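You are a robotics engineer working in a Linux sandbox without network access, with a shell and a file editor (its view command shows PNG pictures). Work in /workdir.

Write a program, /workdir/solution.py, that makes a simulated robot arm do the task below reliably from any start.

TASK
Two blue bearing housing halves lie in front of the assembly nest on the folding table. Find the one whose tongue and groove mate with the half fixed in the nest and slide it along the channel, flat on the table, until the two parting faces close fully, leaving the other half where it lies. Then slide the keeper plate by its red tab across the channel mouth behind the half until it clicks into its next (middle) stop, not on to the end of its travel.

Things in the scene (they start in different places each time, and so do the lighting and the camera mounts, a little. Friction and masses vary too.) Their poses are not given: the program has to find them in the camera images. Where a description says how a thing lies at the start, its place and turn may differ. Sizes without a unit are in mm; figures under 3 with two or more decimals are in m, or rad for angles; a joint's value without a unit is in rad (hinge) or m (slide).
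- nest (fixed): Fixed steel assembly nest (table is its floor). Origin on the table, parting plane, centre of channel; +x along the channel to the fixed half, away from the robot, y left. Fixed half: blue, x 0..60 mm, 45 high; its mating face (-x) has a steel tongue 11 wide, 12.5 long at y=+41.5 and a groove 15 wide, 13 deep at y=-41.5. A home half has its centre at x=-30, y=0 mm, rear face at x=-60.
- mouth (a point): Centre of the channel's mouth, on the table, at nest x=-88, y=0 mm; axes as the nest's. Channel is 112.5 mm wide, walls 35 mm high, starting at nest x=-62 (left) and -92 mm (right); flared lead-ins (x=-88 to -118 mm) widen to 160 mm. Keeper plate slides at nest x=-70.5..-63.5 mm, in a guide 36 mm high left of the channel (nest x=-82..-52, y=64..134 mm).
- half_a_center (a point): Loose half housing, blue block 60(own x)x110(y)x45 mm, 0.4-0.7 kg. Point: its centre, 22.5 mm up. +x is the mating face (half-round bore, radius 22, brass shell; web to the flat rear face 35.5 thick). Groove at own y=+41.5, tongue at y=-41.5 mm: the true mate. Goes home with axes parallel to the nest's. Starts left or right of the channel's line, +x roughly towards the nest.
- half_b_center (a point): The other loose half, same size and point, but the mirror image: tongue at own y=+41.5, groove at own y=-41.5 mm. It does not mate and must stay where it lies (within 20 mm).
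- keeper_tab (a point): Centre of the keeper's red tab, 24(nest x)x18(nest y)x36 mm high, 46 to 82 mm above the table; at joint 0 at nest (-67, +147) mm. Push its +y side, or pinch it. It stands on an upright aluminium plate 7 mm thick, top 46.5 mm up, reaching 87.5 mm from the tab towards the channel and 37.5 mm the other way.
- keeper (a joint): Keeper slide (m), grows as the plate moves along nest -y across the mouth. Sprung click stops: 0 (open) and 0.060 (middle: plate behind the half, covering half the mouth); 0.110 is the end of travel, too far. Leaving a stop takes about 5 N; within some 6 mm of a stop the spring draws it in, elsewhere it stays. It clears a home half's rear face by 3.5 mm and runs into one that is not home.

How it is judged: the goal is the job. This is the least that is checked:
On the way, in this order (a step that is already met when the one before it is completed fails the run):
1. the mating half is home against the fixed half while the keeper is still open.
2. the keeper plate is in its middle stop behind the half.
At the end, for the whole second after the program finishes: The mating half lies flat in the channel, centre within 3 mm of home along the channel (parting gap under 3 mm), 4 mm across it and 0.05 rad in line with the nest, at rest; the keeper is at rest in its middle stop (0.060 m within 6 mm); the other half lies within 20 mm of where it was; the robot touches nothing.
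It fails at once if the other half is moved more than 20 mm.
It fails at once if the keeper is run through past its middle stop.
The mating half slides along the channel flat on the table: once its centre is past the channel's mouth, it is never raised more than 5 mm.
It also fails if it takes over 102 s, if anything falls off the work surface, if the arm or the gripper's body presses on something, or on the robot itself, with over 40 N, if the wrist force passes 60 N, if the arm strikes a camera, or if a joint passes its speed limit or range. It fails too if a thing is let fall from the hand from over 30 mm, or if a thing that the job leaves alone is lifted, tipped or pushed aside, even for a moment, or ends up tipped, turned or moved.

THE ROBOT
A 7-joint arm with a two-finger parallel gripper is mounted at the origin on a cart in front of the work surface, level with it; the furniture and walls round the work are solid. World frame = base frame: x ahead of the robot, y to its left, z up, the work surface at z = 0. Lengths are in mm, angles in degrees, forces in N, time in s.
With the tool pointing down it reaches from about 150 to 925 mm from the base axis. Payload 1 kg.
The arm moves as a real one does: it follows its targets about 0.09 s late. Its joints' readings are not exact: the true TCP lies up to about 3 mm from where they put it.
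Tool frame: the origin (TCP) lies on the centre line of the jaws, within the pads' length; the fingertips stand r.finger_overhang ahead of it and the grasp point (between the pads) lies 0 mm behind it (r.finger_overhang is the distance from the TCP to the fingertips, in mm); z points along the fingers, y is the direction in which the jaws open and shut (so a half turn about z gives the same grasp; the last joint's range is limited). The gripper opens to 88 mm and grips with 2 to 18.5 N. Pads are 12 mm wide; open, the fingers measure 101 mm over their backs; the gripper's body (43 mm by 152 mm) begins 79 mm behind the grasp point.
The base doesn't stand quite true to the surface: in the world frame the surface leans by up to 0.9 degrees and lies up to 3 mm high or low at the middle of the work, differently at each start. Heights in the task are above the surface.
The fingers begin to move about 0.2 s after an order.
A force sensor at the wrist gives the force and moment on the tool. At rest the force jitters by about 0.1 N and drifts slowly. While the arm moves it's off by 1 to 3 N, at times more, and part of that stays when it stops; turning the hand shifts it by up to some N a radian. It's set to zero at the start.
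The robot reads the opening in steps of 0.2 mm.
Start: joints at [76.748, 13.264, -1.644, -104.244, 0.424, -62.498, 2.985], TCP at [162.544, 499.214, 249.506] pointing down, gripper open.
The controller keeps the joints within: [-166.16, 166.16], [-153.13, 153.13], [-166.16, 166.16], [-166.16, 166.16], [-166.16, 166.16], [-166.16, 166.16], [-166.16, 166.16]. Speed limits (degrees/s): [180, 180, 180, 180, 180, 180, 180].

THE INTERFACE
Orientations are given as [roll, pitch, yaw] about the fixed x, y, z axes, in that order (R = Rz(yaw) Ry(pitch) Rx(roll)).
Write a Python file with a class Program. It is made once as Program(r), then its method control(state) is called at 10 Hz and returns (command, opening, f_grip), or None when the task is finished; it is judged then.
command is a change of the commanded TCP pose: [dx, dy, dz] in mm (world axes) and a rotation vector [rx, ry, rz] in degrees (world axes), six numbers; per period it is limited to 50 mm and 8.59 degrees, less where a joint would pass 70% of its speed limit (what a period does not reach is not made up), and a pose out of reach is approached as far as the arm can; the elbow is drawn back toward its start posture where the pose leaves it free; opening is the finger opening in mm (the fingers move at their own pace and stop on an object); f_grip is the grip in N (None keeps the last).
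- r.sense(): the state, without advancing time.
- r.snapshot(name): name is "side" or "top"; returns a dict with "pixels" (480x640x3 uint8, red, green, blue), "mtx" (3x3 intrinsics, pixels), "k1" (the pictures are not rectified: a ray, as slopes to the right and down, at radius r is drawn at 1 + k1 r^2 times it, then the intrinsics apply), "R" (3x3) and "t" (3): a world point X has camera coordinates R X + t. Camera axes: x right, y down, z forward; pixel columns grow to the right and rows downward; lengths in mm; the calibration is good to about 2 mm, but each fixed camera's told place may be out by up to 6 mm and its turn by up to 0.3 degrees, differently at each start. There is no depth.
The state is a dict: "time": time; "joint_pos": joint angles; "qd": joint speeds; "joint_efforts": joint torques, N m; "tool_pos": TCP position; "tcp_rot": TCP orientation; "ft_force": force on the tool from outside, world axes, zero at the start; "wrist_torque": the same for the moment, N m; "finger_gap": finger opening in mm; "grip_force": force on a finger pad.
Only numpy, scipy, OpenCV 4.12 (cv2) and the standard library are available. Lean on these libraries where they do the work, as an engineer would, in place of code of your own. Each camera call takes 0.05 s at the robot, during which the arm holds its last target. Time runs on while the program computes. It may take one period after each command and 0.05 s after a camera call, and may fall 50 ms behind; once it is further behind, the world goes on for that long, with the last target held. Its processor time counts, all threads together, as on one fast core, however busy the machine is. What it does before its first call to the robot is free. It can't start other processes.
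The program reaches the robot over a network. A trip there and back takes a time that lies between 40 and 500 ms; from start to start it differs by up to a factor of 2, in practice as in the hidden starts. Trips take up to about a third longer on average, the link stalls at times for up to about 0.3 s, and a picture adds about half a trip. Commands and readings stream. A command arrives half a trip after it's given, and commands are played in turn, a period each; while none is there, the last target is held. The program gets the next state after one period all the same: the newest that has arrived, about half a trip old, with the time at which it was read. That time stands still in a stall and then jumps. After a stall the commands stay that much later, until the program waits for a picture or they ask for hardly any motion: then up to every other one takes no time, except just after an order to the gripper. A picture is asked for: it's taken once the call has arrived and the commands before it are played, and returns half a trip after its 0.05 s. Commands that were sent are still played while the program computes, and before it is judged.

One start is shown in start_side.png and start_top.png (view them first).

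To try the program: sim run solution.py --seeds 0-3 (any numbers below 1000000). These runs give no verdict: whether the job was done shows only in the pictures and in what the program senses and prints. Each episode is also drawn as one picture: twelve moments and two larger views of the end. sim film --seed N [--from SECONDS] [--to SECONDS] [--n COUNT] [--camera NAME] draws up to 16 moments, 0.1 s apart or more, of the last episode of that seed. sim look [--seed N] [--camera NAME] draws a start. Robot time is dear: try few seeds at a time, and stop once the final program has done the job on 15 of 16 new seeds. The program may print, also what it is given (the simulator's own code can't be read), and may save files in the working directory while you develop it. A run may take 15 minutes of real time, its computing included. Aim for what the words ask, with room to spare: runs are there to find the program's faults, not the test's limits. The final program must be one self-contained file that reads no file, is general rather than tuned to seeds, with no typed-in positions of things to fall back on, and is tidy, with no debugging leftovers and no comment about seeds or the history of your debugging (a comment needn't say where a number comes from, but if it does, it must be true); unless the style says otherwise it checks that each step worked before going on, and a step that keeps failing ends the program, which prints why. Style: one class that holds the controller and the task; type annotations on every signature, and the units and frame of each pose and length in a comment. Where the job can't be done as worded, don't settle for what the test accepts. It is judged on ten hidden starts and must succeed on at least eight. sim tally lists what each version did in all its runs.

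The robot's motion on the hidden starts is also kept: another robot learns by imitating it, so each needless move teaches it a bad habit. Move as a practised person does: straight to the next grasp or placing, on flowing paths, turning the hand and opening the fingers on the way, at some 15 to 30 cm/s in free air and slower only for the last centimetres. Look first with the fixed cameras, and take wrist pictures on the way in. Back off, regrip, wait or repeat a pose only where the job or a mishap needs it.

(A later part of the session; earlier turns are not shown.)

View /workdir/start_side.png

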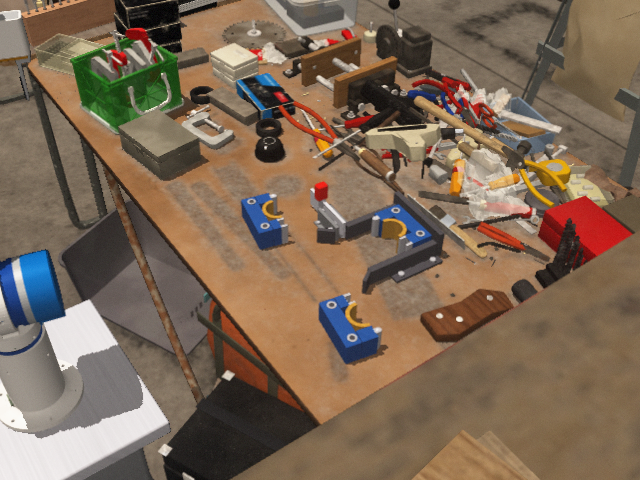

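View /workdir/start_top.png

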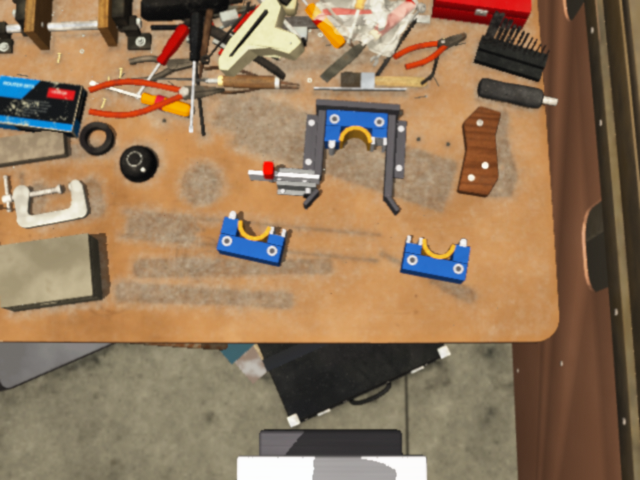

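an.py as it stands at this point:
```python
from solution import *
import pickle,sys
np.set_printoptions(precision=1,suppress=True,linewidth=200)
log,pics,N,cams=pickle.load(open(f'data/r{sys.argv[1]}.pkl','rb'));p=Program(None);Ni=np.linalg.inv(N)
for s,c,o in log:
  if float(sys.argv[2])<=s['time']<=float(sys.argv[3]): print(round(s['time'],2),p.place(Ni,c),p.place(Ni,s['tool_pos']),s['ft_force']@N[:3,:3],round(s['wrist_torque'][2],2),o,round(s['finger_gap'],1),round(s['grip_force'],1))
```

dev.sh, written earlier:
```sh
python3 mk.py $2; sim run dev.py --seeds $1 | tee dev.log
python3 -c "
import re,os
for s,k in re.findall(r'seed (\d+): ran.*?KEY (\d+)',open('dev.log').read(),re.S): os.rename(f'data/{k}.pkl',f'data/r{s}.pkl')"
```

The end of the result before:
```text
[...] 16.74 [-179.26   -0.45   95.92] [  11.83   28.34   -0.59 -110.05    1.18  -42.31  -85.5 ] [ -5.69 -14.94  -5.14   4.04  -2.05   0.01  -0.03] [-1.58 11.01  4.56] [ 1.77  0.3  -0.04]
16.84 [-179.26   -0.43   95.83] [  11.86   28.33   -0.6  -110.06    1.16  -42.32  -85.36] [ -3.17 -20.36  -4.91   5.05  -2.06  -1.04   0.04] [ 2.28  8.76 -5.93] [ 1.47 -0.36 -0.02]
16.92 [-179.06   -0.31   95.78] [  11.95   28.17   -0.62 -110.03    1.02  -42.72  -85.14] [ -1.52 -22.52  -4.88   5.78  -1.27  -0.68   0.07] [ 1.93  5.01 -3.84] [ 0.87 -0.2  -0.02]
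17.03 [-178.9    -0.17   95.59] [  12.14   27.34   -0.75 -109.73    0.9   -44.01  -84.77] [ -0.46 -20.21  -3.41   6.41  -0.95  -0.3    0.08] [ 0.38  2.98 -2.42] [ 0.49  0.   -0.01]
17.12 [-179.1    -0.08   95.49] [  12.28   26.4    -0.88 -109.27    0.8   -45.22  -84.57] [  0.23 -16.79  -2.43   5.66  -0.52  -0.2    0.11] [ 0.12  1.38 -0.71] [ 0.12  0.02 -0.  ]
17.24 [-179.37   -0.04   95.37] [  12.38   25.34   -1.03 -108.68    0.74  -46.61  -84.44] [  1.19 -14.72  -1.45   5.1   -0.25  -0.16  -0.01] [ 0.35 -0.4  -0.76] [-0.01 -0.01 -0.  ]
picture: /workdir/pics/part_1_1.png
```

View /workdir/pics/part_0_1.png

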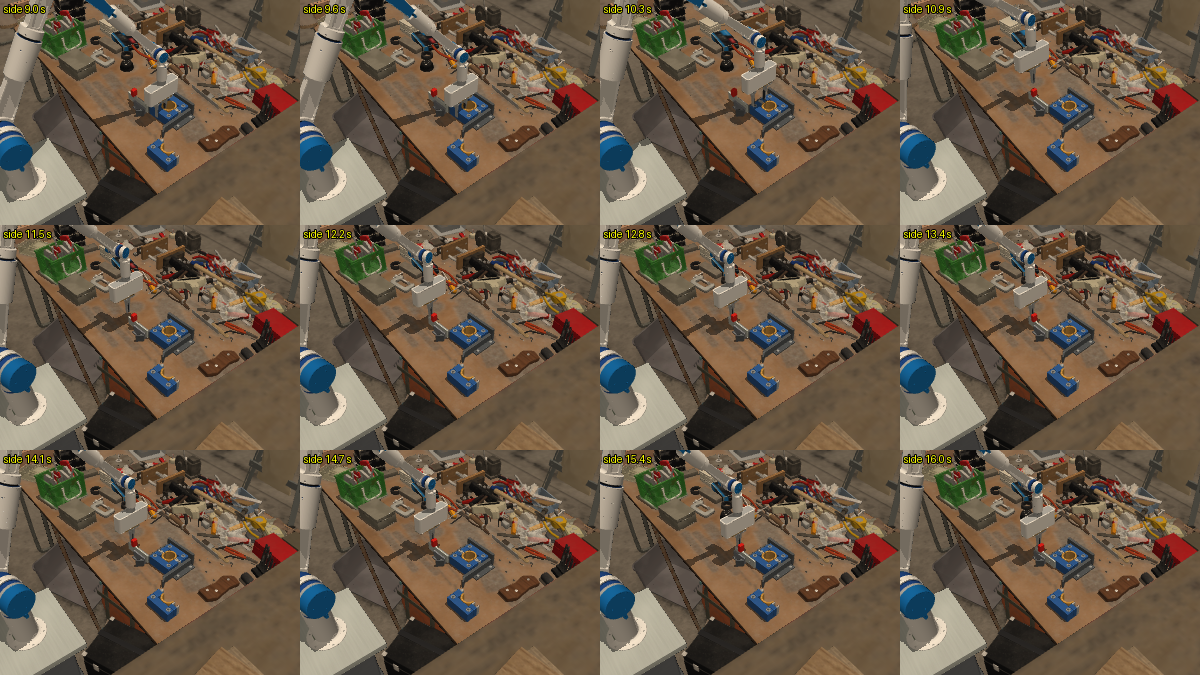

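```bash
cd /workdir; cat > f_k.py <<'E'
    def go(s,pts,v,att=None):
        yield from s.follow(s.plan(s.place(s.nest,pts),[v]*(len(pts)+1)),att)
    def rep(s,n):
        yield from s.hold(.4)
        print(n,round(s.state['time'],1),s.keeper_travel(s.picture('side')),s.r.sense()['ft_force'])
    def task(s):
        s.target = np.array(s.state["tool_pos"])
        s.attitude = Rotation.from_euler("xyz", s.state["tcp_rot"], degrees=True)
        s.survey();s.opening=0.
        a0=s.hand_along(s.nest);a1=s.hand_along(s.nest@s.pose([0,0,np.pi/2],[0,0,0]))
        yield from s.go([[-67,180,200],[-67,180,70]],250,a0)
        yield from s.go([[-67,135,70]],30)
        yield from s.rep('side')
        yield from s.go([[-67,175,70],[-67,175,120]],150)
        q=s.keeper_travel(s.picture('side'));s.opening=50.
        yield from s.go([[-67,147-q,120]],40,a1)
        yield from s.go([[-67,147-q,68]],100)
        s.opening=0.
        yield from s.hold(.6)
        yield from s.rep('pinched')
        yield from s.go([[-67,87,68]],40)
        yield from s.rep('pinch60')
        yield from s.go([[-67,147,68]],40)
        yield from s.rep('pinch0')
        s.opening=88.
        yield from s.hold(.6)
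        yield from s.go([[-67,147,120]],150)
        s.opening=0.
        yield from s.go([[-67,185,120]],60)
        yield from s.go([[-67,185,68]],100)
        yield from s.go([[-67,104,68]],40)
        yield from s.rep('back')
E
bash dev.sh 1 f_k.py; python3 an.py 1 3.5 99 | awk 'NR%2'
```

```text
seed 1: ran (24.57 s, 0.12 s of it while the program computed)
  peaks (forces smoothed over 0.04 s; joint_speed as a share of its limit): {'wrist_N': 41.71, 'joint_speed': 0.45}
  printed:
    side 5.9 1.0 [-4.85 20.69  3.17]
    pinched 10.6 None [-4.18 -2.48  4.5 ]
    pinch60 13.2 None [-7.82  9.65  6.65]
    pinch0 15.7 None [ -1.87 -15.1    1.3 ]
    back 21.9 45.75 [-3.75 16.19  3.2 ]
    KEY 106387593
seed 1 drawn, picture: /workdir/pics/film_17_1.png
1 run
3.52 [-67.6 180.7  80.7] [-89.  202.2 131.2] [-2.   0.8 -0.5] -0.01 0.0 0.4 0.0
3.74 [-67.  180.   71.2] [-73.9 186.4 105.2] [1.2 0.2 0. ] -0.0 0.0 0.4 0.0
3.93 [-67.  177.9  70. ] [-67.2 181.7  86.4] [-0.7  0.4 -1.5] -0.01 0.0 0.4 0.0
4.13 [-67. 172.  70.] [-66.7 180.4  73.8] [0.4 0.4 0.1] -0.01 0.0 0.4 0.0
4.34 [-67. 166.  70.] [-66.8 179.3  70.4] [0.3 0.2 0.3] -0.0 0.0 0.4 0.0
4.54 [-67. 160.  70.] [-67.1 173.3  69.5] [0.6 0.3 0.3] -0.0 0.0 0.4 0.0
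4.72 [-67.  154.1  70. ] [-67. 168.  70.] [ 0.5  0.1 -0. ] -0.0 0.0 0.4 0.0
4.93 [-67.  148.1  70. ] [-66.9 161.6  70.3] [0.  0.2 0. ] 0.0 0.0 0.4 0.0
5.12 [-67.  142.1  70. ] [-66.9 158.2  70.4] [-0.2  4.   0.8] -0.02 0.0 0.4 1.9
5.34 [-67.  136.2  70. ] [-66.9 157.9  70.4] [-1.1 10.1  1.5] -0.07 0.0 0.4 4.9
5.53 [-67. 135.  70.] [-66.9 157.4  70.4] [-1.5 14.6  2.4] -0.1 0.0 0.4 7.2
5.74 [-67. 135.  70.] [-66.9 157.1  70.4] [-2.7 20.3  3.2] -0.14 0.0 0.4 9.9
5.89 [-67.  137.2  70. ] [-66.9 157.   70.4] [-2.9 21.4  3.2] -0.16 0.0 0.4 10.6
6.58 [-67.  154.2  73.9] [-67.  157.   70.4] [-2.9 21.2  3.3] -0.15 0.0 0.4 10.4
6.79 [-67.  170.8  93. ] [-66.9 157.1  70.4] [-3.  18.2  2.5] -0.14 0.0 0.4 9.0
6.98 [-67.  174.6 110.1] [-68.2 158.   72. ] [ 0.5  1.6 -1.6] -0.02 0.0 0.4 0.8
7.17 [-67.  175.  118.9] [-67.5 165.1  85.1] [-0.1  1.1 -0.5] -0.0 0.0 0.4 0.0
7.39 [-67. 173. 120.] [-66.6 171.9 106.7] [-0.2 -0.4 -0.1] -0.0 50.0 0.4 0.0
8.0 [-67.  165.8 120. ] [-67.1 175.5 120.3] [0.3 0.2 0.1] -0.01 50.0 0.4 0.0
8.24 [-67.  158.5 120. ] [-65.7 173.7 121. ] [ 0.   1.  -0.6] -0.01 50.0 0.4 0.0
8.44 [-67.  151.3 120. ] [-65.8 166.9 121.1] [ 0.1  0.6 -0.4] -0.0 50.0 25.2 0.0
8.62 [-67.  147.2 120. ] [-65.8 161.2 121.1] [ 0.8  1.7 -1. ] -0.0 50.0 48.6 0.0
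8.82 [-67.  147.2 111.7] [-65.8 154.  121.1] [ 0.8 -0.1 -0.2] -0.01 50.0 50.0 0.0
9.04 [-67.  147.2  93.6] [-65.8 148.8 121.1] [ 0.5  0.7 -0.3] -0.01 50.0 50.0 0.0
9.23 [-67.  147.2  77.3] [-65.8 147.3 116.7] [0.7 0.8 0.7] -0.01 50.0 50.0 0.0
9.43 [-67.  147.2  69. ] [-66.8 147.4  99.2] [0.2 1.1 0.5] -0.01 50.0 50.0 0.0
9.64 [-67.  147.2  68. ] [-67.1 147.3  80.9] [-0.   0.5 -0.2] -0.01 0.0 50.0 0.0
9.82 [-67.  147.2  68. ] [-67.  147.3  71.5] [0.7 0.6 0.6] -0.01 0.0 50.0 0.0
10.03 [-67.  147.2  68. ] [-67.1 147.3  68.3] [ 0.3  0.8 -0. ] -0.01 0.0 50.0 0.0
10.24 [-67.  147.2  68. ] [-67.8 147.1  68.1] [0.6 0.9 0.2] -0.02 0.0 32.8 0.4
10.42 [-67.  147.2  68. ] [-69.4 145.   67.9] [-3.9 -1.9  3.9] 0.02 0.0 25.8 12.6
10.6 [-67. 145.  68.] [-69.4 145.   67.9] [-4.3 -2.1  4.3] 0.02 0.0 25.8 12.6
11.23 [-67.  137.4  68. ] [-69.4 145.   67.9] [-4.5 -2.1  4.4] 0.03 0.0 25.8 12.6
11.43 [-67.  129.7  68. ] [-69.3 144.9  67.9] [-4.3 -0.7  3.7] 0.0 0.0 25.8 12.6
11.66 [-67.  122.1  68. ] [-69.4 144.4  67.9] [-6.2  6.2  6.9] -0.04 0.0 25.8 12.7
11.86 [-67.  114.4  68. ] [-69.2 143.9  67.8] [-6.9 11.6  7.8] 0.05 0.0 25.8 14.0
12.04 [-67.  106.8  68. ] [-69.  143.2  67.7] [-7.3 18.1  8.5] 0.16 0.0 25.6 15.7
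12.27 [-67.   99.1  68. ] [-68.8 142.7  67.6] [-8.8 25.9  9.7] 0.26 0.0 25.8 17.2
12.47 [-67.   91.5  68. ] [-68.7 142.2  67.5] [-10.2  32.2  11.3] 0.35 0.0 25.8 18.5
12.66 [-67.  87.  68.] [-68.5 141.8  67.4] [-11.6  38.3  12.8] 0.43 0.0 25.8 19.8
12.84 [-67.  87.  68.] [-68.9 107.4  67.7] [-6.1  4.   3.5] 0.4 0.0 25.6 17.2
13.04 [-67.  87.  68.] [-69.   98.6  67.6] [-7.7 11.   8.2] 0.37 0.0 25.8 17.5
13.66 [-67.  93.  68.] [-69.   98.5  67.6] [-6.9 10.4  6.5] 0.34 0.0 25.8 17.1
13.91 [-67.  100.6  68. ] [-69.   98.5  67.6] [-6.7  9.6  6.2] 0.33 0.0 25.8 17.0
14.08 [-67.  108.3  68. ] [-69.   98.8  67.7] [-5.4  4.5  4.6] 0.39 0.0 25.8 17.2
14.28 [-67.  115.9  68. ] [-69.1  99.6  67.7] [-4.5 -1.3  3.1] 0.41 0.0 25.8 16.8
14.5 [-67.  123.5  68. ] [-69.2 105.3  67.7] [-4.9 -1.4  2.3] 0.35 0.0 25.8 16.2
14.71 [-67.  131.1  68. ] [-69.1 113.1  67.7] [-5.  -1.8  3.5] 0.35 0.0 25.8 16.3
14.86 [-67.  138.8  68. ] [-69.1 118.8  67.7] [-4.9 -2.1  4.1] 0.35 0.0 25.8 16.3
15.11 [-67.  145.9  68. ] [-69.1 128.4  67.7] [-5.1 -2.3  3.6] 0.36 0.0 25.8 16.2
15.31 [-67. 147.  68.] [-69.1 130.5  67.7] [-4.  -8.4  1.8] 0.43 0.0 25.8 16.6
15.5 [-67. 147.  68.] [-69.2 130.9  67.6] [ -3.  -14.4   1.1] 0.41 0.0 26.0 16.0
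15.7 [-67. 147.  68.] [-69.2 130.9  67.6] [ -3.2 -15.5   1.1] 0.46 88.0 26.0 16.4
16.33 [-67. 147.  68.] [-69.2 131.   67.6] [ -3.3 -14.9   1.3] 0.34 88.0 26.0 15.1
16.53 [-67. 147.  68.] [-69.2 131.   67.6] [ -2.9 -14.8   0.6] 0.35 88.0 26.0 15.1
16.73 [-67.  147.   70.4] [-66.1 142.3  68.2] [ 0.6  1.7 -0.1] -0.01 88.0 50.8 0.0
16.91 [-67.  147.   89.5] [-66.  148.   68.3] [ 0.5  0.7 -0.1] -0.01 88.0 82.6 0.0
17.12 [-67. 147. 109.] [-67.1 148.3  68.5] [ 0.4  0.8 -0.2] -0.01 88.0 88.0 0.0
17.33 [-67.  147.  118.8] [-67.3 148.1  84.4] [ 0.  -0.1 -1.5] -0.02 88.0 88.0 0.0
17.52 [-67. 149. 120.] [-66.4 147.4 105.2] [ 0.9  1.1 -0.2] -0.01 0.0 88.0 0.0
17.72 [-67.  159.7 120. ] [-66.7 147.1 117. ] [ 0.8  1.4 -0.2] -0.01 0.0 88.0 0.0
17.93 [-67.  170.5 120. ] [-66.9 147.8 120.4] [ 0.5  1.  -0.1] -0.02 0.0 88.0 0.0
18.13 [-67.  180.9 120. ] [-66.8 156.1 121.1] [0.4 1.1 0. ] -0.01 0.0 70.8 0.0
18.32 [-67. 185. 120.] [-66.8 166.9 121.1] [0.8 1.1 0.1] -0.01 0.0 35.4 0.0
18.52 [-67.  185.  111.7] [-66.9 178.1 120.6] [-0.1  0.9  0.6] -0.01 0.0 2.6 0.0
18.73 [-67.  185.   93.6] [-66.9 184.7 120.4] [0.2 0.4 0.2] -0.02 0.0 0.4 0.0
18.93 [-67.  185.   77.3] [-65.4 185.7 116.1] [0.5 0.4 0.7] -0.01 0.0 0.4 0.0
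19.12 [-67. 185.  69.] [-66.5 185.7  99.7] [-0.1 -0.1 -0.7] -0.01 0.0 0.4 0.0
19.3 [-67.  182.7  68. ] [-67.  185.8  84. ] [ 0.4  0.5 -0.6] -0.01 0.0 0.4 0.0
19.53 [-67.  174.9  68. ] [-67.  185.2  71. ] [ 0.4  0.3 -0.1] -0.02 0.0 0.4 0.0
19.73 [-67.  167.1  68. ] [-66.9 184.8  68.4] [0.2 0.8 0.2] -0.02 0.0 0.4 0.0
19.9 [-67.  159.3  68. ] [-67.1 179.5  67.8] [ 0.2  1.1 -0.1] -0.01 0.0 0.4 0.0
20.12 [-67.  151.5  68. ] [-67.1 170.1  67.7] [-0.1  1.3 -0.1] -0.02 0.0 0.4 0.0
20.33 [-67.  143.7  68. ] [-66.9 161.4  68.2] [ 0.3  0.7 -0.1] -0.02 0.0 0.4 0.0
20.53 [-67.  135.9  68. ] [-66.9 153.6  68.3] [0.5 1.2 0.4] -0.02 0.0 0.4 0.0
20.73 [-67.  128.1  68. ] [-66.9 146.6  68.4] [0.1 3.8 0.3] -0.02 0.0 0.4 1.4
20.91 [-67.  120.3  68. ] [-66.9 141.   68.4] [-0.6  3.2 -0.1] -0.02 0.0 0.4 1.4
21.13 [-67.  112.5  68. ] [-66.9 131.4  68.4] [-0.2  4.3  0. ] -0.02 0.0 0.4 1.5
21.29 [-67.  105.2  68. ] [-66.9 124.4  68.4] [0.3 4.1 0.2] -0.03 0.0 0.4 1.4
21.52 [-67. 104.  68.] [-66.9 116.   68.4] [-0.7  8.3  1. ] -0.03 0.0 0.4 3.7
21.73 [-67. 104.  68.] [-66.9 115.4  68.4] [-1.9 15.1  3.1] -0.07 0.0 0.4 7.3
21.93 [-67. 104.  68.] [-67.  115.3  68.4] [-2.2 16.5  3. ] -0.08 0.0 0.4 7.8
```

```bash
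cd /workdir; cat > f_k.py <<'E'
    def go(s,pts,v,att=None):
        yield from s.follow(s.plan(s.place(s.nest,pts),[v]*(len(pts)+1)),att)
    def rep(s,n):
        yield from s.hold(.4)
        print(n,round(s.state['time'],1),s.keeper_travel(s.picture('side')),s.r.sense()['ft_force'])
    def task(s):
        s.target = np.array(s.state["tool_pos"])
        s.attitude = Rotation.from_euler("xyz", s.state["tcp_rot"], degrees=True)
        s.survey();s.opening=0.
        a0=s.hand_along(s.nest)
        yield from s.go([[-67,180,200],[-67,180,70]],250,a0)
        yield from s.go([[-67,98,70]],25)
        yield from s.rep('side')
E
bash dev.sh 2-4 f_k.py; for i in 2 3 4; do echo; python3 an.py $i 4.3 99; done
```

```text
seed 2: ran (10.64 s, 0.11 s of it while the program computed)
  peaks (forces smoothed over 0.04 s; joint_speed as a share of its limit): {'wrist_N': 31.8, 'joint_speed': 0.25}
  printed:
    side 7.8 45.75 [-6.48 15.75  9.18]
    KEY 116151813
seed 3: ran (10.97 s, 0.1 s of it while the program computed)
  peaks (forces smoothed over 0.04 s; joint_speed as a share of its limit): {'wrist_N': 19.05, 'joint_speed': 0.24}
  printed:
    side 7.9 45.75 [-3.21 17.95  0.87]
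    KEY 109568141
seed 4: ran (9.96 s, 0.11 s of it while the program computed)
  peaks (forces smoothed over 0.04 s; joint_speed as a share of its limit): {'wrist_N': 28.0, 'joint_speed': 0.26}
  printed:
    side 7.5 46.0 [-8.01 17.58  8.56]
    KEY 107730762
seed 2 drawn, picture: /workdir/pics/film_20_2.png
seed 3 drawn, picture: /workdir/pics/film_20_3.png
seed 4 drawn, picture: /workdir/pics/film_20_4.png
3 run

4.34 [-67.  170.8  70. ] [-66.7 180.3  71.9] [ 0.4  0.  -0. ] 0.0 0.0 0.4 0.0
4.43 [-67.  168.3  70. ] [-66.7 180.   70.7] [0.1 0.1 0.1] -0.0 0.0 0.4 0.0
4.56 [-67.  165.8  70. ] [-66.9 177.7  69.9] [ 0.3  0.3 -0. ] 0.01 0.0 0.4 0.0
4.66 [-67.  163.4  70. ] [-67.1 175.   69.4] [0.1 0.1 0.4] 0.0 0.0 0.4 0.0
4.77 [-67.  160.9  70. ] [-67.  172.1  69.6] [0.4 0.3 0.1] 0.0 0.0 0.4 0.0
4.85 [-67.  158.4  70. ] [-66.9 170.1  69.9] [ 0.2  0.4 -0.3] 0.0 0.0 0.4 0.0
4.96 [-67. 156.  70.] [-66.9 167.4  70.2] [-0.3  0.  -0.3] -0.0 0.0 0.4 0.0
5.06 [-67.  153.5  70. ] [-66.9 165.   70.3] [-0.1  0.1 -0.3] 0.0 0.0 0.4 0.0
5.12 [-67. 151.  70.] [-66.9 163.4  70.3] [ 0.1 -0.3 -0.2] -0.01 0.0 0.4 0.0
5.22 [-67.  148.6  70. ] [-66.9 160.9  70.4] [ 0.1  0.1 -0.3] 0.0 0.0 0.4 0.0
5.36 [-67.  146.1  70. ] [-66.9 157.6  70.4] [ 0.   0.3 -0.2] 0.01 0.0 0.4 0.0
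5.47 [-67.  143.6  70. ] [-66.9 156.9  70.4] [-0.4  3.1  0.6] -0.0 0.0 0.4 1.5
5.55 [-67.  141.2  70. ] [-66.9 156.8  70.4] [-0.9  5.4  1.1] -0.02 0.0 0.4 2.6
5.65 [-67.  138.7  70. ] [-66.9 156.5  70.4] [-1.1  7.5  1.4] -0.02 0.0 0.4 3.6
5.74 [-67.  136.2  70. ] [-66.9 156.5  70.4] [-1.2  9.1  2. ] -0.03 0.0 0.4 4.5
5.85 [-67.  133.8  70. ] [-66.9 156.3  70.4] [-1.8 11.   2.5] -0.03 0.0 0.4 5.6
5.96 [-67.  131.3  70. ] [-66.9 156.2  70.4] [-2.2 13.5  2.9] -0.04 0.0 0.4 6.7
6.07 [-67.  128.8  70. ] [-66.9 155.8  70.4] [-2.6 15.4  3.5] -0.05 0.0 0.4 7.6
6.15 [-67.  126.4  70. ] [-66.9 155.7  70.4] [-2.7 17.2  3.7] -0.07 0.0 0.4 8.4
6.22 [-67.  123.9  70. ] [-67.  155.6  70.4] [-2.9 18.2  4. ] -0.06 0.0 0.4 9.1
6.34 [-67.  121.4  70. ] [-66.9 155.5  70.4] [-3.3 20.8  4.6] -0.07 0.0 0.4 10.3
6.44 [-67. 119.  70.] [-67.  155.4  70.4] [-3.6 22.7  5.2] -0.07 0.0 0.4 11.3
6.56 [-67.  116.5  70. ] [-67.  155.3  70.4] [-4.1 24.8  5.6] -0.09 0.0 0.4 12.5
6.65 [-67. 114.  70.] [-67.  155.2  70.4] [-4.8 26.6  6. ] -0.09 0.0 0.4 13.4
6.77 [-67.  111.6  70. ] [-67.  155.1  70.5] [-4.9 29.1  6.7] -0.11 0.0 0.4 14.6
6.86 [-67.  109.1  70. ] [-67.  155.   70.4] [-5.4 30.9  7.5] -0.1 0.0 0.4 15.5
6.96 [-67.  106.6  70. ] [-66.8 136.4  70.5] [ 0.8  3.6 -2.2] -0.03 0.0 0.4 2.1
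7.06 [-67.  104.2  70. ] [-66.9 121.7  70.8] [ 0.3  2.9 -2.3] -0.02 0.0 0.4 1.5
7.17 [-67.  101.7  70. ] [-66.9 115.5  70.8] [ 0.4  2.9 -1.7] -0.01 0.0 0.4 1.4
7.24 [-67.   99.2  70. ] [-66.9 112.3  70.8] [-0.1  2.4 -0.6] -0.0 0.0 0.4 1.3
7.36 [-67.  98.  70.] [-66.9 111.3  70.8] [-1.7  8.7  3.3] -0.01 0.0 0.4 4.2
7.43 [-67.  98.  70.] [-66.9 111.2  70.7] [-2.4 10.1  6.1] -0.02 0.0 0.4 5.1
7.56 [-67.  98.  70.] [-66.9 111.1  70.7] [-3.5 12.9  8.4] -0.03 0.0 0.4 6.4
7.67 [-67.  98.  70.] [-66.8 111.   70.7] [-4.4 15.1  9.1] -0.04 0.0 0.4 7.5
7.76 [-67.  98.  70.] [-66.8 110.9  70.7] [-5.4 16.3  9.2] -0.04 0.0 0.4 8.1
7.82 [-67.  98.  70.] [-66.8 110.9  70.7] [-5.6 16.7  9.5] -0.05 0.0 0.4 8.3

4.33 [-67.  173.2  70. ] [-66.4 181.1  78.9] [ 0.3 -0.3 -0.7] 0.0 0.0 0.4 0.0
4.42 [-67.  170.8  70. ] [-66.5 180.8  73.9] [-0.   0.1 -0. ] 0.0 0.0 0.4 0.0
4.53 [-67.  168.3  70. ] [-66.7 180.7  71.5] [-0.2  0.2  0. ] 0.0 0.0 0.4 0.0
4.63 [-67.  165.8  70. ] [-66.7 179.6  70.7] [-0.5  0.3 -0. ] 0.0 0.0 0.4 0.0
4.73 [-67.  163.4  70. ] [-66.9 177.2  69.9] [ 0.   0.3 -0.4] 0.0 0.0 0.4 0.0
4.82 [-67.  160.9  70. ] [-67.  174.9  69.8] [-0.3  0.4 -0.4] 0.0 0.0 0.4 0.0
4.92 [-67.  158.4  70. ] [-66.9 172.2  70.2] [ 0.1  0.1 -0.7] 0.0 0.0 0.4 0.0
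5.0 [-67. 156.  70.] [-66.8 170.3  70.4] [-0.2 -0.  -0.4] 0.01 0.0 0.4 0.0
5.11 [-67.  153.5  70. ] [-66.8 167.7  70.5] [ 0.1 -0.5 -0.3] 0.01 0.0 0.4 0.0
5.21 [-67. 151.  70.] [-66.8 165.2  70.7] [-0.3 -0.2 -0.4] -0.0 0.0 0.4 0.0
5.31 [-67.  148.6  70. ] [-66.8 162.8  70.7] [ 0.2 -0.1 -0.5] 0.0 0.0 0.4 0.0
5.4 [-67.  146.1  70. ] [-66.8 161.5  70.7] [-0.3  2.3  0. ] 0.0 0.0 0.4 1.1
5.51 [-67.  143.6  70. ] [-66.8 161.4  70.7] [-0.5  5.  -0.1] -0.01 0.0 0.4 2.5
5.56 [-67.  141.2  70. ] [-66.8 161.2  70.7] [-0.4  6.6 -0. ] -0.01 0.0 0.4 3.3
5.7 [-67.  138.7  70. ] [-66.8 160.9  70.8] [-0.9  9.6  0.3] -0.03 0.0 0.4 4.7
5.83 [-67.  136.2  70. ] [-66.8 160.8  70.8] [-0.8 11.9  0.3] -0.03 0.0 0.4 5.9
5.93 [-67.  133.8  70. ] [-66.8 160.6  70.8] [-1.1 14.4  0.5] -0.03 0.0 0.4 7.0
6.03 [-67.  131.3  70. ] [-66.9 160.5  70.8] [-1.5 16.   0.5] -0.04 0.0 0.4 8.0
6.07 [-67.  128.8  70. ] [-66.8 160.3  70.8] [-1.5 16.4  0.6] -0.03 0.0 0.4 8.2
6.23 [-67.  126.4  70. ] [-66.9 159.8  70.8] [-2.1 18.7  0.5] -0.05 0.0 0.4 8.8
6.31 [-67.  123.9  70. ] [-66.9 150.3  70.6] [-1.3  3.   0.1] -0.0 0.0 0.4 0.9
6.42 [-67.  121.4  70. ] [-66.9 138.8  70.6] [ 0.4  2.9 -0.6] -0.0 0.0 0.4 1.3
6.52 [-67. 119.  70.] [-66.9 134.   70.6] [-0.5  2.4 -0.6] -0.0 0.0 0.4 1.2
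6.63 [-67.  116.5  70. ] [-66.9 129.5  70.6] [ 0.7  3.1 -0.8] 0.01 0.0 0.4 1.2
6.73 [-67. 114.  70.] [-66.9 126.2  70.6] [ 0.6  2.7 -1.7] 0.02 0.0 0.4 1.2
6.83 [-67.  111.6  70. ] [-66.8 123.9  70.6] [ 0.2  2.3 -2. ] 0.01 0.0 0.4 1.1
6.91 [-67.  109.1  70. ] [-66.9 122.3  70.6] [ 0.5  2.2 -1.8] 0.01 0.0 0.4 1.1
7.01 [-67.  106.6  70. ] [-66.9 120.3  70.6] [ 0.7  2.2 -1.9] 0.01 0.0 0.4 1.1
7.12 [-67.  104.2  70. ] [-66.9 117.8  70.6] [ 0.5  2.3 -2.4] -0.0 0.0 0.4 1.1
7.18 [-67.  101.7  70. ] [-66.9 116.5  70.6] [ 0.1  3.3 -1.9] 0.01 0.0 0.4 1.8
7.29 [-67.   99.2  70. ] [-67.  116.1  70.6] [-0.5  5.9 -1.3] -0.01 0.0 0.4 3.0
7.41 [-67.  98.  70.] [-66.9 116.   70.6] [-0.8  8.7 -0.9] -0.02 0.0 0.4 4.3
7.5 [-67.  98.  70.] [-66.9 115.8  70.6] [-1.  10.5 -0.4] -0.03 0.0 0.4 5.2
7.6 [-67.  98.  70.] [-66.9 115.6  70.7] [-1.6 12.5  0.1] -0.03 0.0 0.4 6.3
7.71 [-67.  98.  70.] [-66.9 115.5  70.7] [-1.9 14.9  0.6] -0.05 0.0 0.4 7.4
7.83 [-67.  98.  70.] [-67.  115.4  70.7] [-2.3 17.2  1. ] -0.05 0.0 0.4 8.7
7.91 [-67.  98.  70.] [-67.  115.3  70.7] [-2.4 18.2  1.2] -0.06 0.0 0.4 9.1

4.33 [-67.  163.4  70. ] [-67.  175.2  69.5] [ 0.4  0.1 -0.2] 0.0 0.0 0.4 0.0
4.44 [-67.  160.9  70. ] [-67.  173.3  69.8] [ 0.3 -0.4 -0.2] 0.01 0.0 0.4 0.0
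4.53 [-67.  158.4  70. ] [-66.9 171.   70.1] [ 0.5  0.  -0.3] -0.0 0.0 0.4 0.0
4.6 [-67. 156.  70.] [-66.9 169.2  70.2] [ 0.2  0.1 -0.3] 0.01 0.0 0.4 0.0
4.73 [-67.  153.5  70. ] [-66.9 165.9  70.3] [ 0.6 -0.4  0. ] -0.0 0.0 0.4 0.0
4.83 [-67. 151.  70.] [-66.9 163.6  70.3] [ 0.6 -0.2  0.6] 0.0 0.0 0.4 0.0
4.92 [-67.  148.6  70. ] [-66.9 161.2  70.4] [0.3 0.1 0.1] 0.0 0.0 0.4 0.0
5.03 [-67.  146.1  70. ] [-66.9 160.8  70.4] [-0.1  3.3  0.5] -0.01 0.0 0.4 1.6
5.14 [-67.  143.6  70. ] [-66.9 160.6  70.4] [-0.5  6.7  1.1] -0.04 0.0 0.4 3.2
5.22 [-67.  141.2  70. ] [-66.9 160.5  70.3] [-0.6  8.   1.3] -0.04 0.0 0.4 4.0
5.32 [-67.  138.7  70. ] [-66.9 160.4  70.4] [-1.1  9.7  2. ] -0.06 0.0 0.4 4.9
5.4 [-67.  136.2  70. ] [-66.9 160.3  70.4] [-1.4 11.4  2.1] -0.07 0.0 0.4 5.7
5.54 [-67.  133.8  70. ] [-66.9 160.   70.4] [-1.8 13.7  2.4] -0.09 0.0 0.4 6.9
5.64 [-67.  131.3  70. ] [-66.9 159.7  70.4] [-2.  16.   3.2] -0.1 0.0 0.4 7.9
5.73 [-67.  128.8  70. ] [-66.9 159.7  70.4] [-2.3 17.4  3.6] -0.11 0.0 0.4 8.8
5.84 [-67.  126.4  70. ] [-67.  159.5  70.4] [-3.  19.7  4. ] -0.12 0.0 0.4 9.9
5.93 [-67.  123.9  70. ] [-66.9 159.4  70.4] [-3.3 21.4  4.4] -0.14 0.0 0.4 10.8
6.03 [-67.  121.4  70. ] [-67.  159.4  70.4] [-3.5 23.2  4.9] -0.15 0.0 0.4 11.8
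6.11 [-67. 119.  70.] [-66.9 159.3  70.4] [-4.  24.9  5.2] -0.16 0.0 0.4 12.5
6.23 [-67.  116.5  70. ] [-66.9 159.3  70.4] [-4.5 27.2  5.8] -0.17 0.0 0.4 13.7
6.33 [-67. 114.  70.] [-67.  142.8  70.4] [-1.6  3.6 -1.2] -0.03 0.0 0.4 1.9
6.43 [-67.  111.6  70. ] [-66.9 129.2  70.6] [-0.1  2.6 -3.1] -0.01 0.0 0.4 1.4
6.5 [-67.  109.1  70. ] [-66.9 125.2  70.6] [ 0.1  3.2 -2.1] -0.02 0.0 0.4 1.4
6.62 [-67.  106.6  70. ] [-66.9 119.8  70.6] [-0.   2.6 -1.1] -0.01 0.0 0.4 1.3
6.73 [-67.  104.2  70. ] [-67.  116.1  70.6] [-0.5  3.2 -0.4] -0.0 0.0 0.4 1.3
6.83 [-67.  101.7  70. ] [-66.9 115.3  70.5] [-1.5  7.1  2.9] -0.03 0.0 0.4 3.6
6.92 [-67.   99.2  70. ] [-66.9 115.3  70.5] [-2.2  9.1  6. ] -0.05 0.0 0.4 4.5
7.03 [-67.  98.  70.] [-66.9 115.2  70.5] [-3.5 11.1  6.2] -0.07 0.0 0.4 5.6
7.14 [-67.  98.  70.] [-66.9 115.1  70.5] [-4.1 13.2  7. ] -0.09 0.0 0.4 6.7
7.22 [-67.  98.  70.] [-66.9 115.   70.5] [-4.6 14.8  7.6] -0.1 0.0 0.4 7.6
7.33 [-67.  98.  70.] [-66.9 114.7  70.5] [-4.7 16.7  8.4] -0.1 0.0 0.4 8.5
7.41 [-67.  98.  70.] [-66.9 114.5  70.5] [-5.3 18.3  8.7] -0.12 0.0 0.4 9.2
7.53 [-67.  98.  70.] [-66.9 114.4  70.5] [-5.6 18.8  9.1] -0.13 0.0 0.4 9.5
```

```bash
cd /workdir; cat > f_k.py <<'E'
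    def go(s,pts,v,att=None):
        yield from s.follow(s.plan(s.place(s.nest,pts),[v]*(len(pts)+1)),att)
    def rep(s,n):
        yield from s.hold(.4)
        print(n,round(s.state['time'],1),s.keeper_travel(s.picture('side')),s.r.sense()['ft_force'])
    def flick(s,y,v):
        y0=s.place(np.linalg.inv(s.nest),s.target)[1];n=int(np.ceil(abs(y-y0)/v*10))
        for k in range(n)[::-1]: yield s.command(s.place(s.nest,[-67,y+np.sign(y0-y)*k*v/10,70]))
    def task(s):
        s.target = np.array(s.state["tool_pos"])
        s.attitude = Rotation.from_euler("xyz", s.state["tcp_rot"], degrees=True)
        s.survey();s.opening=0.
        a0=s.hand_along(s.nest)
        yield from s.go([[-67,190,200],[-67,190,70]],250,a0)
        for v in (100,160,240):
            yield from s.flick(97,v)
            yield from s.rep(v)
            if v==240: break
            yield from s.go([[-67,120,70],[-67,120,125],[-67,30,125],[-67,35,70]],200)
            yield from s.flick(135,200)
            yield from s.rep('reset')
            yield from s.go([[-67,110,70],[-67,110,125],[-67,195,125],[-67,190,70]],200)
E
bash dev.sh 1 f_k.py; python3 an.py 1 3.5 99 | awk '{gsub(/[\[\]]/," "); if ($7<72) print $1,$3,$6,"F",$8,$9,$10}'
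```

```text
seed 1: ran (19.77 s, 0.11 s of it while the program computed)
  peaks (forces smoothed over 0.04 s; joint_speed as a share of its limit): {'wrist_N': 31.16, 'joint_speed': 0.25}
  printed:
    100 5.3 45.75 [-4.15 16.84  3.68]
    reset 8.4 None [  6.5  -18.04  -7.16]
    160 11.3 45.75 [-4.56 18.61  2.65]
    reset 14.4 None [  7.87 -19.21  -8.38]
    240 17.1 45.75 [-4.29 15.61  3.87]
    KEY 106387593
seed 1 drawn, picture: /workdir/pics/film_21_1.png
1 run
4.22 157. 190.3 F 0.3 0. -0.3
4.33 147. 188.7 F 0.1 0.4 0.5
4.42 137. 182.6 F 0.2 -0.2 0.7
4.53 127. 170.9 F 0.9 0.4 0.4
4.62 117. 162.1 F 0.7 0.4 0.4
4.72 107. 157.7 F -0.8 10.4 0.8
4.83 97. 157.2 F -2.4 20.5 2.8
4.92 97. 156.8 F -4.3 28.4 4.4
5.02 97. 149.3 F -4.5 5. 2.7
5.12 97. 120.2 F 0.4 2.8 0.5
5.23 97. 112.3 F -3. 18.5 4.2
5.33 99.2 112.1 F -3.3 18. 4.5
5.88 105.7 112.2 F -2.6 17.2 3.6
5.95 114.6 112.2 F -2.6 17.2 3.5
6.08 119.7 112.2 F -2.5 17. 3.7
6.18 117.1 112.2 F -2. 15.6 2.7
6.29 102.6 112.5 F 0.5 8.7 -3.6
6.38 84.3 112.9 F 0.2 2.6 -2.
7.68 95. 35.3 F 0.2 -0.3 0.2
7.79 115. 35.2 F 0.2 0.1 0.3
7.9 135. 41.7 F -0.1 -0.6 0.4
8.0 135. 61.6 F -0.5 0.8 0.7
8.05 135. 72.1 F -0.6 1.5 -1.1
8.19 135. 97.6 F 1.5 -3.2 -2.3
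8.3 135. 114.9 F 4.2 -19.5 -7.6
8.39 132.5 115.3 F 6.6 -21.2 -9.1
8.93 125.3 115.3 F 4.7 -18.6 -7.1
9.06 115.2 115.3 F 4.7 -18.6 -7.1
9.16 110.1 115.2 F 4.3 -17.4 -6.2
9.24 114.9 115.2 F 3.7 -14.6 -3.5
9.34 131.8 114.9 F 3.1 -9.4 -6.7
9.45 151.4 114.5 F 0.3 -1. -1.8
10.61 129. 190.5 F 0.7 0.2 -0.3
10.75 113. 185.8 F 0.3 1. -0.6
10.85 97. 172.4 F -0.7 1.8 0.9
10.96 97. 153.7 F 0.1 0.6 2.
11.06 97. 138.4 F -1.7 4.6 -0.3
11.15 97. 125.1 F 0.2 4.6 -0.9
11.22 97. 113.1 F -0.1 5.6 0.
11.34 99.2 112.1 F -3.2 20.3 3.
11.88 105.7 112.1 F -2.8 19. 2.6
11.97 114.6 112. F -2.7 19. 2.6
12.07 119.7 112.1 F -2.7 18.9 2.6
12.18 117.1 112.1 F -2.3 16. 0.7
12.29 102.6 112.6 F 2. 6.4 -4.9
13.64 95. 35. F 0.4 0.2 -0.3
13.79 115. 35.1 F 0.4 0.1 0.
13.89 135. 43.3 F 0.5 -1.8 -0.2
13.99 135. 63.4 F 0.8 0.2 0.1
14.07 135. 79. F 0.1 -0.7 0.4
14.19 135. 100.9 F 3.4 -5.3 0.6
14.27 135. 114.5 F 2.2 -6.5 -4.3
14.39 132.5 115.4 F 6.5 -20.7 -8.6
14.87 125.3 115.5 F 6. -19.8 -8.3
15.01 115.2 115.5 F 6.1 -19.9 -8.2
15.12 110.1 115.5 F 6. -19.7 -8.2
15.22 114.9 115.4 F 5.4 -16.1 -7.1
15.32 131.8 115.1 F 4.8 -9.3 -6.6
15.39 151.4 114.7 F 1.4 -3. -2.1
16.62 97. 190.4 F 0.5 0.2 0.1
16.72 97. 181.9 F 0. 1.4 -0.2
16.82 97. 159.8 F 0.4 1.4 -1.2
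16.9 97. 140.4 F 0.2 4.9 0.9
17.01 97. 117.1 F -0.7 4.8 2.2
17.1 97. 112.3 F -3.5 16.9 4.2
```

```bash
cd /workdir; cat > f_k.py <<'E'
    def go(s,pts,v,att=None):
        yield from s.follow(s.plan(s.place(s.nest,pts),[v]*(len(pts)+1)),att)
    def task(s):
        s.target = np.array(s.state["tool_pos"])
        s.attitude = Rotation.from_euler("xyz", s.state["tcp_rot"], degrees=True)
        s.survey();s.opening=0.
        a0=s.hand_along(s.nest)
        yield from s.go([[-67,180,200],[-67,180,70]],250,a0)
        b=98
        yield from s.go([[-67,b,70]],80)
        yield from s.hold(.8)
        print('base',s.tcp(),s.force(),max(l[0]['ft_force'][1] for l in s.log))
        for A in (10,20,30,40,50,60,70):
            for a in ([A,0] if A<=50 else [A/2,A,A-50,0]): yield s.command(s.place(s.nest,[-67,b-a,70]))
            yield from s.hold(.2)
            q=s.keeper_travel(s.picture('side'));s.state=s.r.sense()
            print(A,s.state['time'],q,s.tcp(),s.force())
            if q is None or q>66: break
E
bash dev.sh 1-3 f_k.py; python3 an.py 1 3.5 99 | awk '{gsub(/[\[\]]/," "); if ($7<72) print $1,$3,$6,"F",$8,$9,$10}'
```

```text
seed 1: ran (11.49 s, 0.12 s of it while the program computed)
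  peaks (forces smoothed over 0.04 s; joint_speed as a share of its limit): {'wrist_N': 40.86, 'joint_speed': 0.25}
  printed:
    base [-66.99 112.22  69.94] [-2.36 16.83  2.66] 28.718678460891763
    10 6.8667 45.75 [-66.98 112.23  69.92] [-2.49 17.05  3.47]
    20 7.6667 60.0 [-66.98  97.99  70.82] [-0.14  4.78 -0.03]
    30 8.4833 60.25 [-66.38  97.84  70.56] [0.45 4.08 0.22]
    40 9.2917 81.75 [-67.37  95.08  69.87] [0.34 0.47 0.02]
    KEY 106387593
seed 2: ran (11.06 s, 0.11 s of it while the program computed)
  peaks (forces smoothed over 0.04 s; joint_speed as a share of its limit): {'wrist_N': 30.7, 'joint_speed': 0.25}
  printed:
    base [-66.97 110.86  69.88] [-2.44 15.13  3.  ] 22.972821562696325
    10 7.0333 45.75 [-66.97 110.84  69.86] [-2.32 15.41  2.78]
    20 7.9083 60.25 [-66.51  96.65  70.8 ] [ 0.52  2.89 -0.77]
    30 8.775 75.5 [-67.28  96.31  70.38] [-0.02 -0.31 -0.04]
    KEY 116151813
seed 3: ran (10.66 s, 0.1 s of it while the program computed)
  peaks (forces smoothed over 0.04 s; joint_speed as a share of its limit): {'wrist_N': 21.34, 'joint_speed': 0.24}
  printed:
    base [-67.13 114.97  70.06] [-1.78 19.35 -0.59] 19.69846254536649
    10 7.1667 60.75 [-67.09 100.39  70.2 ] [ 0.05  6.18 -3.06]
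    20 8.1333 76.75 [-67.28  96.09  70.6 ] [-0.34 -0.39 -0.07]
    KEY 109568141
seed 1 drawn, picture: /workdir/pics/film_24_1.png
seed 2 drawn, picture: /workdir/pics/film_24_2.png
seed 3 drawn, picture: /workdir/pics/film_24_3.png
3 run
4.23 155.3 180.3 F 0.4 -0. -0.2
4.34 147.5 179.2 F 0.3 0.2 0.3
4.43 139.7 175.2 F 0.2 0.2 0.3
4.54 131.9 166.8 F 0.9 0.3 0.7
4.62 124.1 160.1 F 1.3 0.1 0.2
4.72 116.3 157.8 F -0.6 8.9 0.6
4.83 108.7 157.4 F -1.8 17.3 2.
4.93 102.7 157.1 F -3.2 24. 3.3
5.03 99.2 156.6 F -4.2 29.3 4.5
5.12 98. 141.2 F -0.5 4. 1.7
5.24 98. 118.6 F 0.6 4.6 -0.7
5.34 98. 112.5 F -1.9 13.7 1.9
5.43 98. 112.2 F -2.6 15.9 3.1
5.53 98. 112.2 F -2.8 17. 3.7
5.62 98. 112.2 F -2.9 17.3 3.4
5.74 98. 112.2 F -2.7 17. 3.1
5.84 98. 112.3 F -2.4 16.8 3.
5.89 98. 112.2 F -2.5 16.9 2.8
6.03 88. 112.2 F -2.4 16.8 2.7
6.14 98. 112.3 F -2.5 16.9 2.9
6.23 98. 112.2 F -2.3 16.9 2.8
6.34 98. 112.2 F -2.5 16.9 2.8
6.42 78. 112.1 F -4.3 23.1 5.9
6.97 98. 112.2 F -2.5 17. 3.6
7.08 98. 112.2 F -2.5 17.1 3.6
7.15 98. 112.2 F -2.7 18.1 3.8
7.28 68. 111.3 F -7. 30.5 8.1
7.78 98. 98. F -0.1 5. -0.1
7.88 98. 98. F -0.5 5.3 1.6
7.98 98. 97.7 F -2.7 12.5 6.7
8.03 58. 97. F -7.2 28.3 16.7
8.57 98. 97.9 F 0.4 4.1 0.3
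8.65 98. 97.8 F 0.4 4.2 0.2
8.78 98. 97.6 F -0.2 11.3 2.7
8.86 98. 96.3 F -9. 43. 20.3
```

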